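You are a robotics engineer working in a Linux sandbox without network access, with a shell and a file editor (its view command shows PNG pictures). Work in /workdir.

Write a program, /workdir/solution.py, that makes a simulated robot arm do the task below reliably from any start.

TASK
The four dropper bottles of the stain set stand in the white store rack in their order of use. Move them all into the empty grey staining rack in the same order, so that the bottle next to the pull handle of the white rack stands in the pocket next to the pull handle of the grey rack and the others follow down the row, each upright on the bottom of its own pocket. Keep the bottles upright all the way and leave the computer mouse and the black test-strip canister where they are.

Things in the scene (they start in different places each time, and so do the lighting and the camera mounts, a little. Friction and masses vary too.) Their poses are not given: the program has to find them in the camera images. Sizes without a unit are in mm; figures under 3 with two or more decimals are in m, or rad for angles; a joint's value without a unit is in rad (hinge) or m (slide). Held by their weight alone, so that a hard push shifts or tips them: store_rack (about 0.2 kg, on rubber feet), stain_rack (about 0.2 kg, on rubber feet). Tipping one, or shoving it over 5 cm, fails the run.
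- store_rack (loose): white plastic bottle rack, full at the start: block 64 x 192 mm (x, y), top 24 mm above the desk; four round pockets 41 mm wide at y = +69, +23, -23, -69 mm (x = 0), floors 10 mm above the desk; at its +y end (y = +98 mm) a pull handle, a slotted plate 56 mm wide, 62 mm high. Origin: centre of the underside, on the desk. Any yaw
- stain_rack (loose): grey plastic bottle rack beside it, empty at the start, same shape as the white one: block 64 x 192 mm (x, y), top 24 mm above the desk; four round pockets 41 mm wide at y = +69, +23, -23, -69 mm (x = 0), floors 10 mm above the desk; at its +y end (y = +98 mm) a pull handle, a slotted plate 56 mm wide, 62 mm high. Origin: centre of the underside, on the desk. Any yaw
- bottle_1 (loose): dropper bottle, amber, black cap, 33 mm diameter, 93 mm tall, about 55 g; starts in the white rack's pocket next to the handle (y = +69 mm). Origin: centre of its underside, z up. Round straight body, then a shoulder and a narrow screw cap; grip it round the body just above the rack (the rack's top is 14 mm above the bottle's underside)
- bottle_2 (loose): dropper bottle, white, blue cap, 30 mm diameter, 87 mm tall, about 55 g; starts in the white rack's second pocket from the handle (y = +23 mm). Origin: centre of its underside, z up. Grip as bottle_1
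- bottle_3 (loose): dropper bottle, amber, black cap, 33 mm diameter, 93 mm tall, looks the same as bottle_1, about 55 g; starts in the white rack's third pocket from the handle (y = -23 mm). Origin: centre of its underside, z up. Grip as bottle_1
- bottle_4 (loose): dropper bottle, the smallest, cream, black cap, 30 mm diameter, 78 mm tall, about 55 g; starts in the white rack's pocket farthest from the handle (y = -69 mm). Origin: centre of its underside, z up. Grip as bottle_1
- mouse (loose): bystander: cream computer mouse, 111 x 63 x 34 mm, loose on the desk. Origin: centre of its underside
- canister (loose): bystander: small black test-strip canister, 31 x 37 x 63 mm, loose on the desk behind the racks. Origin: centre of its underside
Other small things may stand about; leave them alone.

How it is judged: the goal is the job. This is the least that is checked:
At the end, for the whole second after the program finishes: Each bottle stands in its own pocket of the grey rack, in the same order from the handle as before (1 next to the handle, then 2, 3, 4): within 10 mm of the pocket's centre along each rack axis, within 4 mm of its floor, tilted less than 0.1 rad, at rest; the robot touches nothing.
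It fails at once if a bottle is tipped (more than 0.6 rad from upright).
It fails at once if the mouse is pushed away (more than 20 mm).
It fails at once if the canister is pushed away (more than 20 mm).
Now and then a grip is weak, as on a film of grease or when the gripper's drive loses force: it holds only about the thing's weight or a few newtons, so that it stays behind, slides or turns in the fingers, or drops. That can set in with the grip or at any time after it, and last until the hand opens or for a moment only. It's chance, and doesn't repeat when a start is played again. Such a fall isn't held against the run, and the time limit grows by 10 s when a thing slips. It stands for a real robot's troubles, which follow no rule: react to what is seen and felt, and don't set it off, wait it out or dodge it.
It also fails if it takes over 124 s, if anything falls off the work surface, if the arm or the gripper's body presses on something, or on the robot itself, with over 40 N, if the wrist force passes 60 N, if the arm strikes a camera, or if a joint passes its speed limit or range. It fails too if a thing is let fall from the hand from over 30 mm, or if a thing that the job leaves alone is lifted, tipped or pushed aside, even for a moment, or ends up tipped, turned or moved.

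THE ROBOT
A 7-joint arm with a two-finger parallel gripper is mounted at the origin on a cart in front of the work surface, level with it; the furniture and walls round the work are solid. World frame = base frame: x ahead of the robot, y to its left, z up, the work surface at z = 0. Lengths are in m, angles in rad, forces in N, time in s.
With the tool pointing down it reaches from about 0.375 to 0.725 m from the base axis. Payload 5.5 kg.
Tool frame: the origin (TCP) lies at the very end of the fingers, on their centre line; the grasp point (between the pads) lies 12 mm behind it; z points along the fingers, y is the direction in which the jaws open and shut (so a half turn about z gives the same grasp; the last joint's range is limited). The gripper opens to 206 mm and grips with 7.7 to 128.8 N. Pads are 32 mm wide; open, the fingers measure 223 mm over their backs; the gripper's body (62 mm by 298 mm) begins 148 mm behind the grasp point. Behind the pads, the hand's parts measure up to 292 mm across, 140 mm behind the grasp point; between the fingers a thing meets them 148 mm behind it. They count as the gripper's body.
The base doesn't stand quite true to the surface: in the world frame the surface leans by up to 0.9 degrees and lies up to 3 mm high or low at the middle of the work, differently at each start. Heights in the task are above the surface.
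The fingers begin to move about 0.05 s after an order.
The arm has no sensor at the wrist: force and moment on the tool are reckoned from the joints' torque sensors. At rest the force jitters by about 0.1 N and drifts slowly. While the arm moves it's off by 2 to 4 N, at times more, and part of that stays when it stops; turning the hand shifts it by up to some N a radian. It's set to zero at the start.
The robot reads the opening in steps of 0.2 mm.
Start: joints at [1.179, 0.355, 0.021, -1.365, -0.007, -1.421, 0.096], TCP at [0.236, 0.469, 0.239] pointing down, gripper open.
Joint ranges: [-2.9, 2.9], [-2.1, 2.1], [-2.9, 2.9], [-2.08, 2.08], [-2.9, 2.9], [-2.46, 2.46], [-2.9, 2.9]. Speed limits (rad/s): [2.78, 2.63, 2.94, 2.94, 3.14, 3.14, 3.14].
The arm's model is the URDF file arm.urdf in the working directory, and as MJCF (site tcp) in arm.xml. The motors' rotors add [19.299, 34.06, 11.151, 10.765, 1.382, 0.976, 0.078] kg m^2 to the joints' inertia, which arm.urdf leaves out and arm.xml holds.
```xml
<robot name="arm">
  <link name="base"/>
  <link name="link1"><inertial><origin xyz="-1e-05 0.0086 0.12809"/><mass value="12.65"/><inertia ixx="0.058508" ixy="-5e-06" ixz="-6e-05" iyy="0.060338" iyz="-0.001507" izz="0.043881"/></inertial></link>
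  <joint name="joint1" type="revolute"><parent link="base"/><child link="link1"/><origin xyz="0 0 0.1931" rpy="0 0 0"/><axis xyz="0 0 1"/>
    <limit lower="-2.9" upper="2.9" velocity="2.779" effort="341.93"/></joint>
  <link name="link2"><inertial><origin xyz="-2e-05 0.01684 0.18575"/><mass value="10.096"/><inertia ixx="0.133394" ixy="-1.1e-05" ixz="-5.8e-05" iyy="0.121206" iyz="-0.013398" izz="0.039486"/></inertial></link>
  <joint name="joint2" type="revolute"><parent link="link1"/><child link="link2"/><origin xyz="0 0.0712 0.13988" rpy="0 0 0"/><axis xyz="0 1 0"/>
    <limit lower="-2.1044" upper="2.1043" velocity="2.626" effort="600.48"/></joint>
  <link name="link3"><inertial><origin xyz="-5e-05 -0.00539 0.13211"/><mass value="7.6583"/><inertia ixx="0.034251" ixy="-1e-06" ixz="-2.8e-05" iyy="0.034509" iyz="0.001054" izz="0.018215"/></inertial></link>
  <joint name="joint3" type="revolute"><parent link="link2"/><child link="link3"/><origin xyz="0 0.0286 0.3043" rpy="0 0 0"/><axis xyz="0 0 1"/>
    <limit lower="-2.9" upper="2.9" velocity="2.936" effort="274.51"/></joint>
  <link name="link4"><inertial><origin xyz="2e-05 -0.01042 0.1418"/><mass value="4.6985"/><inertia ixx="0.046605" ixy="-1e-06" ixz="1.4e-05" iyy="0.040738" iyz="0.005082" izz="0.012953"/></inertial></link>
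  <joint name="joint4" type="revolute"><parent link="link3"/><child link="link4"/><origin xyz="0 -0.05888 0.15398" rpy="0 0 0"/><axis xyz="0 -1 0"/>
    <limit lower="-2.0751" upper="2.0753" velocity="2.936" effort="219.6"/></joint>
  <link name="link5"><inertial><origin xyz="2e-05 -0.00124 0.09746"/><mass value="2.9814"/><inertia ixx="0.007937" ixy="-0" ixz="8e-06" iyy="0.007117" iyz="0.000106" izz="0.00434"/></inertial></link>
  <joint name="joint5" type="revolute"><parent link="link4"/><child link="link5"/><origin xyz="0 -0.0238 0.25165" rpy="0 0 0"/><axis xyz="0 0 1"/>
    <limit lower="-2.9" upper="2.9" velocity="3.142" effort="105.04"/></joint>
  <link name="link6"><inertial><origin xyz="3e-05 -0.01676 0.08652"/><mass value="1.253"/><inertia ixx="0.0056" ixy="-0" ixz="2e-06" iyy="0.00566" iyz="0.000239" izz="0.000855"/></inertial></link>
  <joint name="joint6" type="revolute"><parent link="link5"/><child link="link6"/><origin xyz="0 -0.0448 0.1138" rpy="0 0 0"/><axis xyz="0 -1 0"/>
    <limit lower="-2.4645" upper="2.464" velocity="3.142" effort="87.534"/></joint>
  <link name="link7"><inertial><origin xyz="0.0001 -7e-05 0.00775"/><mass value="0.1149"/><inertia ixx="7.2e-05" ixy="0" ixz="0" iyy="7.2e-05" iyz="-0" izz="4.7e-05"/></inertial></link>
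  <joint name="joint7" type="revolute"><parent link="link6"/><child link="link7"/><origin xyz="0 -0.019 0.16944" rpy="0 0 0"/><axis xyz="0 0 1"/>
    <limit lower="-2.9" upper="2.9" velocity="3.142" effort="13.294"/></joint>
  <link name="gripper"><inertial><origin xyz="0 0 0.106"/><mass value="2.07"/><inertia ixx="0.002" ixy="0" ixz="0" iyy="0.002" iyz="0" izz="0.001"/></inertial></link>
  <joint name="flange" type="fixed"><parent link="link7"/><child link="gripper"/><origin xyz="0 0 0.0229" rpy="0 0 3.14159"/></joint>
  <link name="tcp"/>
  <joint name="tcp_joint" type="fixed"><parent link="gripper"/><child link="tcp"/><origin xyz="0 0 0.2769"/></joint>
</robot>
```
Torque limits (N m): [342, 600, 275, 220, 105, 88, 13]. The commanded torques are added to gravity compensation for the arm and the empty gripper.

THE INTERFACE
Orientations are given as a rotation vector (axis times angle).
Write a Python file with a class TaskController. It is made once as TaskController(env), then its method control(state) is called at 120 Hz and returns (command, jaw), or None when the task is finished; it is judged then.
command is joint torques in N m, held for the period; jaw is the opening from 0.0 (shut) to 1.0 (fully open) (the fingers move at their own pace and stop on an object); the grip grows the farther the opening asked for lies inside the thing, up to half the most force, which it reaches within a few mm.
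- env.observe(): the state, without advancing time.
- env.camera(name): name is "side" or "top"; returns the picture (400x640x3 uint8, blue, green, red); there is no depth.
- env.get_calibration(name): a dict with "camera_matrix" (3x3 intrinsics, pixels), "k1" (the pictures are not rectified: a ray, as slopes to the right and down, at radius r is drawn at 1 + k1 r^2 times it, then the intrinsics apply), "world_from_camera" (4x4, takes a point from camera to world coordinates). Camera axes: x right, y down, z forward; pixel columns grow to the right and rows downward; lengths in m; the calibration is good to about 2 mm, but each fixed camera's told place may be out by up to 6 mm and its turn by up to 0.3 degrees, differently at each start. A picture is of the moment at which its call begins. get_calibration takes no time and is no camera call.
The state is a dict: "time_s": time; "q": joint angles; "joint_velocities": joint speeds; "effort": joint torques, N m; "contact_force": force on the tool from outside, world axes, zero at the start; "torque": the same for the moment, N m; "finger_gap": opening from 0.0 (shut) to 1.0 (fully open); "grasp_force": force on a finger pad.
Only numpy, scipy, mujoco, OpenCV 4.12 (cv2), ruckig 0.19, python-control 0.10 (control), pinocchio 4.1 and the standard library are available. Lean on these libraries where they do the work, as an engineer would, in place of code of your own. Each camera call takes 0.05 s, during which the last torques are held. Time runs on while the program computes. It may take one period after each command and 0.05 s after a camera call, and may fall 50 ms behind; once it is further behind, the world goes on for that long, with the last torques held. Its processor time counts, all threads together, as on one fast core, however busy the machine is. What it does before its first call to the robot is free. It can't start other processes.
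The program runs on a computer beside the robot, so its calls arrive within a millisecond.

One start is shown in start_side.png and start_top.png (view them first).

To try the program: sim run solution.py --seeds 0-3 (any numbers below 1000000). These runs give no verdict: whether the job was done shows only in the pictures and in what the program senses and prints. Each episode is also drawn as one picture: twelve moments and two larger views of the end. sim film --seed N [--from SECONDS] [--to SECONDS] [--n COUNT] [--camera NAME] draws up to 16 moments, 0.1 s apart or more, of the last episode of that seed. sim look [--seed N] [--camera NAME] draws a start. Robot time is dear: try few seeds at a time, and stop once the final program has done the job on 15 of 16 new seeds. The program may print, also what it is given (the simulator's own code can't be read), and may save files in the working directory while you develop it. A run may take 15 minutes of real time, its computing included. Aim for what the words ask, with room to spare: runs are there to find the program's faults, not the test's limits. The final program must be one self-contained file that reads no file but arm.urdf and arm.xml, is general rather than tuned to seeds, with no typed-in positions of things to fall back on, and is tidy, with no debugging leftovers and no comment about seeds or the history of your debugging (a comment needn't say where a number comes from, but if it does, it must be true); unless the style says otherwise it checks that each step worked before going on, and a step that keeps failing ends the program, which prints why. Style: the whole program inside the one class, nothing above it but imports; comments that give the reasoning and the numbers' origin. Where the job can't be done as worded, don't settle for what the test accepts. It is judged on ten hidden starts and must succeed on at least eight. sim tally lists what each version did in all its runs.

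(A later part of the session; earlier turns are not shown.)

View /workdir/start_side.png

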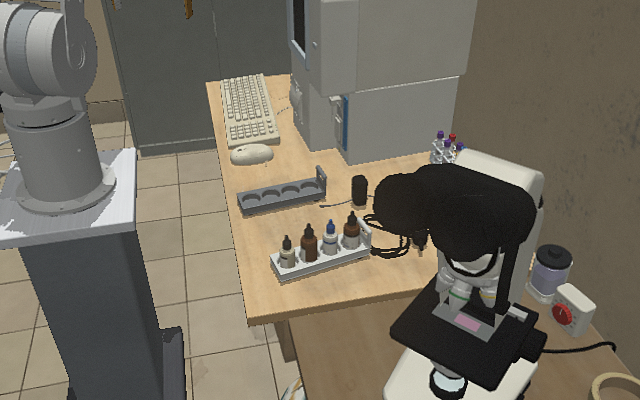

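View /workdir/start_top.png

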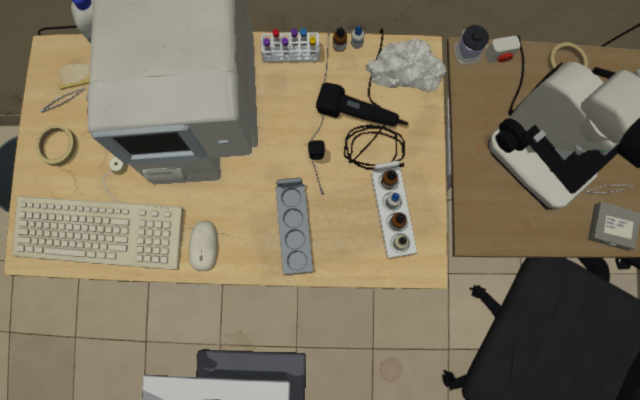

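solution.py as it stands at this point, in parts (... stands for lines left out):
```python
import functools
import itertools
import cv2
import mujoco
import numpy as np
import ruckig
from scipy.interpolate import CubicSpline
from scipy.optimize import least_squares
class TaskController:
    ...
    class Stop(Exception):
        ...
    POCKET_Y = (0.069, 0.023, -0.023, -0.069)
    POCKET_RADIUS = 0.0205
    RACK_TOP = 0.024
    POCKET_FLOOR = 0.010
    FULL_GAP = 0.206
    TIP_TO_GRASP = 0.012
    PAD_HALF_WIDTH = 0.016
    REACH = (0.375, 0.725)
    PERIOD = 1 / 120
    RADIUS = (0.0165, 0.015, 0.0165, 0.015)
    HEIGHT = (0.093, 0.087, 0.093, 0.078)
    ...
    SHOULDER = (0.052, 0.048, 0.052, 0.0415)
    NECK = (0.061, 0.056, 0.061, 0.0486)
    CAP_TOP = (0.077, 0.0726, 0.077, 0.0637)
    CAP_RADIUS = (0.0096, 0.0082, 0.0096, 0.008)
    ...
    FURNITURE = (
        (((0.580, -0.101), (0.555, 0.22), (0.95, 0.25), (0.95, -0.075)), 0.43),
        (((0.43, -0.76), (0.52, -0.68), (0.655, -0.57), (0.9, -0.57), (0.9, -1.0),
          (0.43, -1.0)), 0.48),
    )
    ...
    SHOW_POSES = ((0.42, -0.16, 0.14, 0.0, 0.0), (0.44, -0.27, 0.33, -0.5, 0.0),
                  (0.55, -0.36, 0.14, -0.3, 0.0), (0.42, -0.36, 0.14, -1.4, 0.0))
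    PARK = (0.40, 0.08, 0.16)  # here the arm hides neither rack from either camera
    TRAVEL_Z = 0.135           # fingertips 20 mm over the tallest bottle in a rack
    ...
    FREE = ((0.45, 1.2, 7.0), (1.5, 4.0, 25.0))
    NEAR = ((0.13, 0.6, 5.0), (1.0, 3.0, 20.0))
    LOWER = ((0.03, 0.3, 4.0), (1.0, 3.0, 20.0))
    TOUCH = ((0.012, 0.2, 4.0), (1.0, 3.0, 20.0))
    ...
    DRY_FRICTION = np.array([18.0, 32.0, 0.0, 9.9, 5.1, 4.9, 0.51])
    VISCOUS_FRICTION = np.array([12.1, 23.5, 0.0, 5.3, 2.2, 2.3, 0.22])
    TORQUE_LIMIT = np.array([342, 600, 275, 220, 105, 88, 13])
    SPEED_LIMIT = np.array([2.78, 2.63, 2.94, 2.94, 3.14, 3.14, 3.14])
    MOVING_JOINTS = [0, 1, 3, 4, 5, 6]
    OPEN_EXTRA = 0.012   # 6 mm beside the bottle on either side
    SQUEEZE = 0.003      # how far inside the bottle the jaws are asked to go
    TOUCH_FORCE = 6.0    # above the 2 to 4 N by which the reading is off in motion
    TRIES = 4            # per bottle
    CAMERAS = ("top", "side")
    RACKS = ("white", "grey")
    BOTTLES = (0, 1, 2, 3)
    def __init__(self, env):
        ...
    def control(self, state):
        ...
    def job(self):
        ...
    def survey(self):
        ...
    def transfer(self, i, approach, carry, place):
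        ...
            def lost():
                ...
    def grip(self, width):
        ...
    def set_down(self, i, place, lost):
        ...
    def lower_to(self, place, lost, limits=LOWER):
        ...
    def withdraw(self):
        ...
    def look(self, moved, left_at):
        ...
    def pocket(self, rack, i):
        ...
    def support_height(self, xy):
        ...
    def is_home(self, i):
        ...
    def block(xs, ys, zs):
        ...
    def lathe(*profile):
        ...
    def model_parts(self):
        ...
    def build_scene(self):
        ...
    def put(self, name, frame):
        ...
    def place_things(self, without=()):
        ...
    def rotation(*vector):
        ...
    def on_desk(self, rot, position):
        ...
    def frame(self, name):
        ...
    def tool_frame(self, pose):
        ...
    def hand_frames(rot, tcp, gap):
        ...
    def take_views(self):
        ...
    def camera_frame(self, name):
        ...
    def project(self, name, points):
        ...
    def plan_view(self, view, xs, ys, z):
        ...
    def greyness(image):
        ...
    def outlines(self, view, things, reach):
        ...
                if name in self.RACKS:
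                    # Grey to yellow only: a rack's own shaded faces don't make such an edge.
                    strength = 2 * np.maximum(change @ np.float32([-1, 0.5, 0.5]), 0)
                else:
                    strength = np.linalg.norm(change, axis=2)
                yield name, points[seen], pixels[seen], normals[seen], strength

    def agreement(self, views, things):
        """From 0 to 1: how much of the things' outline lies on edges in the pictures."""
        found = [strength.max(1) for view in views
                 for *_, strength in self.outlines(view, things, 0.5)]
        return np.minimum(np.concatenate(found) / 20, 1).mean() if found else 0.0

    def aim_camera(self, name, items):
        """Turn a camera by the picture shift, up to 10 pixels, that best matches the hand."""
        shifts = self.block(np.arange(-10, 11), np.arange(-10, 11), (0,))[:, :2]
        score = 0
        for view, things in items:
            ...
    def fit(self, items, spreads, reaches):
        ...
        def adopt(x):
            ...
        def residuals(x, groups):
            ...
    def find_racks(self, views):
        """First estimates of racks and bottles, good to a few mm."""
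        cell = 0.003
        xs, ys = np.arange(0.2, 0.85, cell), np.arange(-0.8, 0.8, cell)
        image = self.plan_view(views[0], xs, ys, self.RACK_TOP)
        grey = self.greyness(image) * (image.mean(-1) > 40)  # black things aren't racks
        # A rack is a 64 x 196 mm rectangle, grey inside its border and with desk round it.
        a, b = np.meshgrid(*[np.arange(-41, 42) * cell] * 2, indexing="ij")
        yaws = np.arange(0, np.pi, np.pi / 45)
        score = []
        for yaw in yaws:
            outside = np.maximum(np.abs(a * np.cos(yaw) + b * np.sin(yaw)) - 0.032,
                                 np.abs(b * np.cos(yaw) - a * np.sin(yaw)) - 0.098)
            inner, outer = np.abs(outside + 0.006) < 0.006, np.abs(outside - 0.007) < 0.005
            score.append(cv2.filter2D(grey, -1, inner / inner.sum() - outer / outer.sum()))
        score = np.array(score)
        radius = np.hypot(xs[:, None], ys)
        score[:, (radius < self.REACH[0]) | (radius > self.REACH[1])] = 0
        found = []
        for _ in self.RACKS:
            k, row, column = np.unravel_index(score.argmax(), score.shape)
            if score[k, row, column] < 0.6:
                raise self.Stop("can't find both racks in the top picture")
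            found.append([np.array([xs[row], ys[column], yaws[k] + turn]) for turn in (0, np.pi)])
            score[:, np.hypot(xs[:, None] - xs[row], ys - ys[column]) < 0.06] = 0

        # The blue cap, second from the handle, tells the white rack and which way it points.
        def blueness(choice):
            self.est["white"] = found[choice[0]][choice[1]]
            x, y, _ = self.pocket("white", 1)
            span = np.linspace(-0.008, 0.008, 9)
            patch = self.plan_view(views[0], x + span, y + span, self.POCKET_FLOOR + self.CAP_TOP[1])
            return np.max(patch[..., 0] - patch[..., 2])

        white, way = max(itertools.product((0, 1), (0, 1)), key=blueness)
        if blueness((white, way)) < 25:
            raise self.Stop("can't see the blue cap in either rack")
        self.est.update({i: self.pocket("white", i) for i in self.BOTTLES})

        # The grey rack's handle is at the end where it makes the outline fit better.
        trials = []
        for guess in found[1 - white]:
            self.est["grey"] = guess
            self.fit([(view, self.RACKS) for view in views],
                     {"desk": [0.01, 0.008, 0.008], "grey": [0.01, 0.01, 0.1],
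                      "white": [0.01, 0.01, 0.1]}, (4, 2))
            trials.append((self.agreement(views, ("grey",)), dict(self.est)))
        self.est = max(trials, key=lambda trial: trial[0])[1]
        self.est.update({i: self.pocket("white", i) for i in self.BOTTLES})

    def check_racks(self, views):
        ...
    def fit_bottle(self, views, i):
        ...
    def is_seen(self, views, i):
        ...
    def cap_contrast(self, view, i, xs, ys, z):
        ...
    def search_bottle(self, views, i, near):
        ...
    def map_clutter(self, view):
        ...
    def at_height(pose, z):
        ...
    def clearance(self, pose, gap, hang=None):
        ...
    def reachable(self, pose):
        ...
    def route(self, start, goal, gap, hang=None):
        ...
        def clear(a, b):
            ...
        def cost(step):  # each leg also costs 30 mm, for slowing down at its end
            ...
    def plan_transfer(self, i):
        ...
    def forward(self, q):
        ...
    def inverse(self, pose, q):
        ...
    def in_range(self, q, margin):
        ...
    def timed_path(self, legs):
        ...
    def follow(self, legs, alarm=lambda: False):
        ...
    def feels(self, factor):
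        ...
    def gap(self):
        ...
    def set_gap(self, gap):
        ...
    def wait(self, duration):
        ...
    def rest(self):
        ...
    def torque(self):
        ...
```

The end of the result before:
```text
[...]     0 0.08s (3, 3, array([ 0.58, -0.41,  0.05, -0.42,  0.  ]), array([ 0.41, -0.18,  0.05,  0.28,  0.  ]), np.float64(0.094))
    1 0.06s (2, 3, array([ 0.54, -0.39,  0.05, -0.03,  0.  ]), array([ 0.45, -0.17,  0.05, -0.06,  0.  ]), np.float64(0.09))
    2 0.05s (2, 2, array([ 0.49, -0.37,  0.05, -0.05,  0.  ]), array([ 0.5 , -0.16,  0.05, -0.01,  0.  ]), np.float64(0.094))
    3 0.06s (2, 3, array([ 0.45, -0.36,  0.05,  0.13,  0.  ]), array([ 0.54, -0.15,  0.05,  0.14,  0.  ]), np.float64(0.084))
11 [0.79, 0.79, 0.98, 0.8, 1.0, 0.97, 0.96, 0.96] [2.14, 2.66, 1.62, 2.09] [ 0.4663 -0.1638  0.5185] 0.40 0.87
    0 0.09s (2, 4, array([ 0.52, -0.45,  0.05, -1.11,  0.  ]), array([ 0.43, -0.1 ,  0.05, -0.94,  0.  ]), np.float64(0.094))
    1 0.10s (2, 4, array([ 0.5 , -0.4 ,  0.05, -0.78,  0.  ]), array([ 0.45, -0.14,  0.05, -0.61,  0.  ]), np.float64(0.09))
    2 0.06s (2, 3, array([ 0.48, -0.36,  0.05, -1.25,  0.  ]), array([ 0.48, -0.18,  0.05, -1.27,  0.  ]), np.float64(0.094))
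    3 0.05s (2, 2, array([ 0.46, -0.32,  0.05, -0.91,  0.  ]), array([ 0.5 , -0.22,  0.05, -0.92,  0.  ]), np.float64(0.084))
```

```bash
cd /workdir; python3 - <<'E'
s=open('solution.py').read()
s=s.replace('''        # The grey rack's handle is at the end where it makes the outline fit better.
''','''        # The grey rack's handle is at the end where its outline, above the block, is seen.
''')
s=s.replace('''            trials.append((self.agreement(views, ("grey",)), dict(self.est)))
        self.est = max(trials, key=lambda trial: trial[0])[1]
''','''            trials.append((self.agreement(views, ("grey",), above=0.03), dict(self.est)))
        (worse, _), (better, self.est) = sorted(trials, key=lambda trial: trial[0])
        if better - worse < 0.1:
            raise self.Stop("can't tell at which end the grey rack's handle is")
''')
s=s.replace('''    def agreement(self, views, things):
        """From 0 to 1: how much of the things' outline lies on edges in the pictures."""
        found = [strength.max(1) for view in views
                 for *_, strength in self.outlines(view, things, 0.5)]
        return np.minimum(np.concatenate(found) / 20, 1).mean() if found else 0.0
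''','''    def agreement(self, views, things, above=-np.inf):
        """From 0 to 1: how much of the things' outline (above a height) lies on edges."""
        found = [value for view in views
                 for _, points, _, _, strength in self.outlines(view, things, 0.5)
                 for value in strength[points[:, 2] > above].max(1)]
        return np.mean(np.minimum(found, 20)) / 20 if found else 0.0
''')
open('solution.py','w').write(s)
E
cat > dev/wrap.txt <<'E'


import pickle, time, os
Base = TaskController
class TaskController(Base):
    def __init__(s, env):
        s.log=[]; s.raw=[]; s.ev=[]; s.ests=[]
        outer=s
        class E:
            def __getattr__(_,k): return getattr(env,k)
            def camera(_,n):
                im=env.camera(n); outer.raw.append((n,im,dict(outer.state))); return im
        super().__init__(E())
        s.name='data/run_%d.pkl'%(time.time_ns()//1000%10**10); print(s.name)
    def dump(s):
        pickle.dump(dict(log=np.array(s.log),raw=s.raw,told=s.told,ests=s.ests,ev=s.ev),open(s.name,'wb'))
    def rel(s,rack,i):
        o=s.est[i]-s.pocket(rack,i); o[:2]=s.rotation(0,0,-s.est[rack][2])[:2,:2]@o[:2]; return (o*1e3).round(1)
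    def survey(s):
        yield from super().survey()
        s.ests.append({k:v.copy() for k,v in s.est.items()})
        print('t=%.1f'%s.state['time_s'],'W',s.est['white'].round(3),'G',s.est['grey'].round(3),'desk',(s.est['desk']*1e3).round(1))
    def transfer(s,i,approach,carry,place):
        s.ev.append((s.state['time_s'],'transfer',i,approach,carry,place)); s.pl=place; s.info='t=%.1f b%d tilt %.2f dyaw %.2f z %.3f'%(s.state['time_s'],i+1,place[4],place[3]-approach[-1][3],carry[0][2])
        return (yield from super().transfer(i,approach,carry,place))
    def grip(s,w):
        r=yield from super().grip(w); s.ev.append((s.state['time_s'],'grip')); s.info+=' gap %.1f F %.1f'%(s.gap()*1e3,s.state['grasp_force']); return r
    def lower_to(s,*a):
        s.ev.append((s.state['time_s'],'lower')); f=s.state['contact_force'][2]; n=len(s.log)
        yield from super().lower_to(*a); s.info+=' | early %.1f Fz %.1f'%((s.pose[2]-s.pl[2])*1e3,max(l[3] for l in s.log[n:])-f)
    def look(s,i,at):
        old={k:v.copy() for k,v in s.est.items()}
        try: yield from super().look(i,at)
        finally:
            s.ests.append({k:v.copy() for k,v in s.est.items()})
            print(s.info,'| in grey',s.rel('grey',i),'racks moved',[round(float(np.linalg.norm((s.est[r]-old[r])*[1,1,.1]))*1e3,1) for r in s.RACKS]); s.dump()
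    def control(s,st):
        try: r=super().control(st)
        except Exception: s.dump(); raise
        if r is None: s.dump(); return r
        p=s.forward(st['q'])[1]; pr=s.forward(s.q_ref)[1]
        s.log.append(np.r_[st['time_s'],st['contact_force'],s.gap(),st['grasp_force'],s.gap_ref,p,pr-p,st['torque'],s.q_ref-st['q'],r[0]])
        return r
E
cat > dev/go.sh <<'E'
cd /workdir; cat solution.py dev/wrap.txt > dev/logged.py; sim run dev/logged.py --seeds $1
E
bash dev/go.sh 1
```

```text
seed 1: ran (53.98 s, 1.48 s of it while the program computed)
  peaks (forces smoothed over 0.04 s; joint_speed as a share of its limit): {'wrist_N': 15.97, 'joint_speed': 0.43}
  printed:
    data/run_2665687284.pkl
    t=6.8 W [ 0.471 -0.164  3.068] G [ 0.508 -0.378  5.413] desk [5.  1.  9.6]
    t=7.8 b1 tilt 0.00 dyaw -0.77 z 0.094 gap 31.5 F 64.1 | early -0.3 Fz 16.3 | in grey [-0.3 -0.4  0.2] racks moved [0.1, 0.3]
    t=17.9 b2 tilt 0.00 dyaw -0.03 z 0.090 gap 28.5 F 62.3 | early -0.1 Fz 18.7 | in grey [-1.1  0.3 -0.9] racks moved [0.0, 0.1]
    t=28.6 b3 tilt 0.00 dyaw 0.01 z 0.094 gap 31.5 F 64.4 | early 0.2 Fz 19.2 | in grey [-0.4  0.5  0. ] racks moved [0.0, 0.1]
    t=40.7 b4 tilt 0.00 dyaw -0.05 z 0.084 gap 28.5 F 61.0 | early 0.5 Fz 14.4 | in grey [-1.8  1.4 -0.6] racks moved [0.1, 0.0]
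    Seen: all four bottles stand in their pockets of the grey rack.
seed 1 drawn, picture: /workdir/pics/film_15_1.png
1 run
```

View /workdir/pics/film_15_1.png

```bash
cd /workdir/dev; cat > plot.py <<'E'
import sys,pickle,numpy as np,matplotlib;matplotlib.use('Agg');import matplotlib.pyplot as P
d=pickle.load(open(sys.argv[1],'rb'));L=d['log']
if len(sys.argv)>2: L=L[(L[:,0]>float(sys.argv[2]))&(L[:,0]<float(sys.argv[3]))]
t=L[:,0];f,a=P.subplots(6,1,figsize=(16,13),sharex=True)
a[0].plot(t,L[:,1:4]);a[0].set_ylabel('F');a[1].plot(t,L[:,4]*1e3,t,L[:,6]*1e3);a[1].set_ylim(22,48);a[2].plot(t,L[:,5]);a[3].plot(t,L[:,9]*1e3);a[3].set_ylim(20,160);a[4].plot(t,L[:,10:13]*1e3);a[4].set_ylabel('err mm');a[5].plot(t,L[:,23:30])
for x in a:x.grid()
P.tight_layout();P.savefig('/workdir/m.png',dpi=90)
E
python3 plot.py ../data/run_2665687284.pkl 0 26
```

View /workdir/m.png

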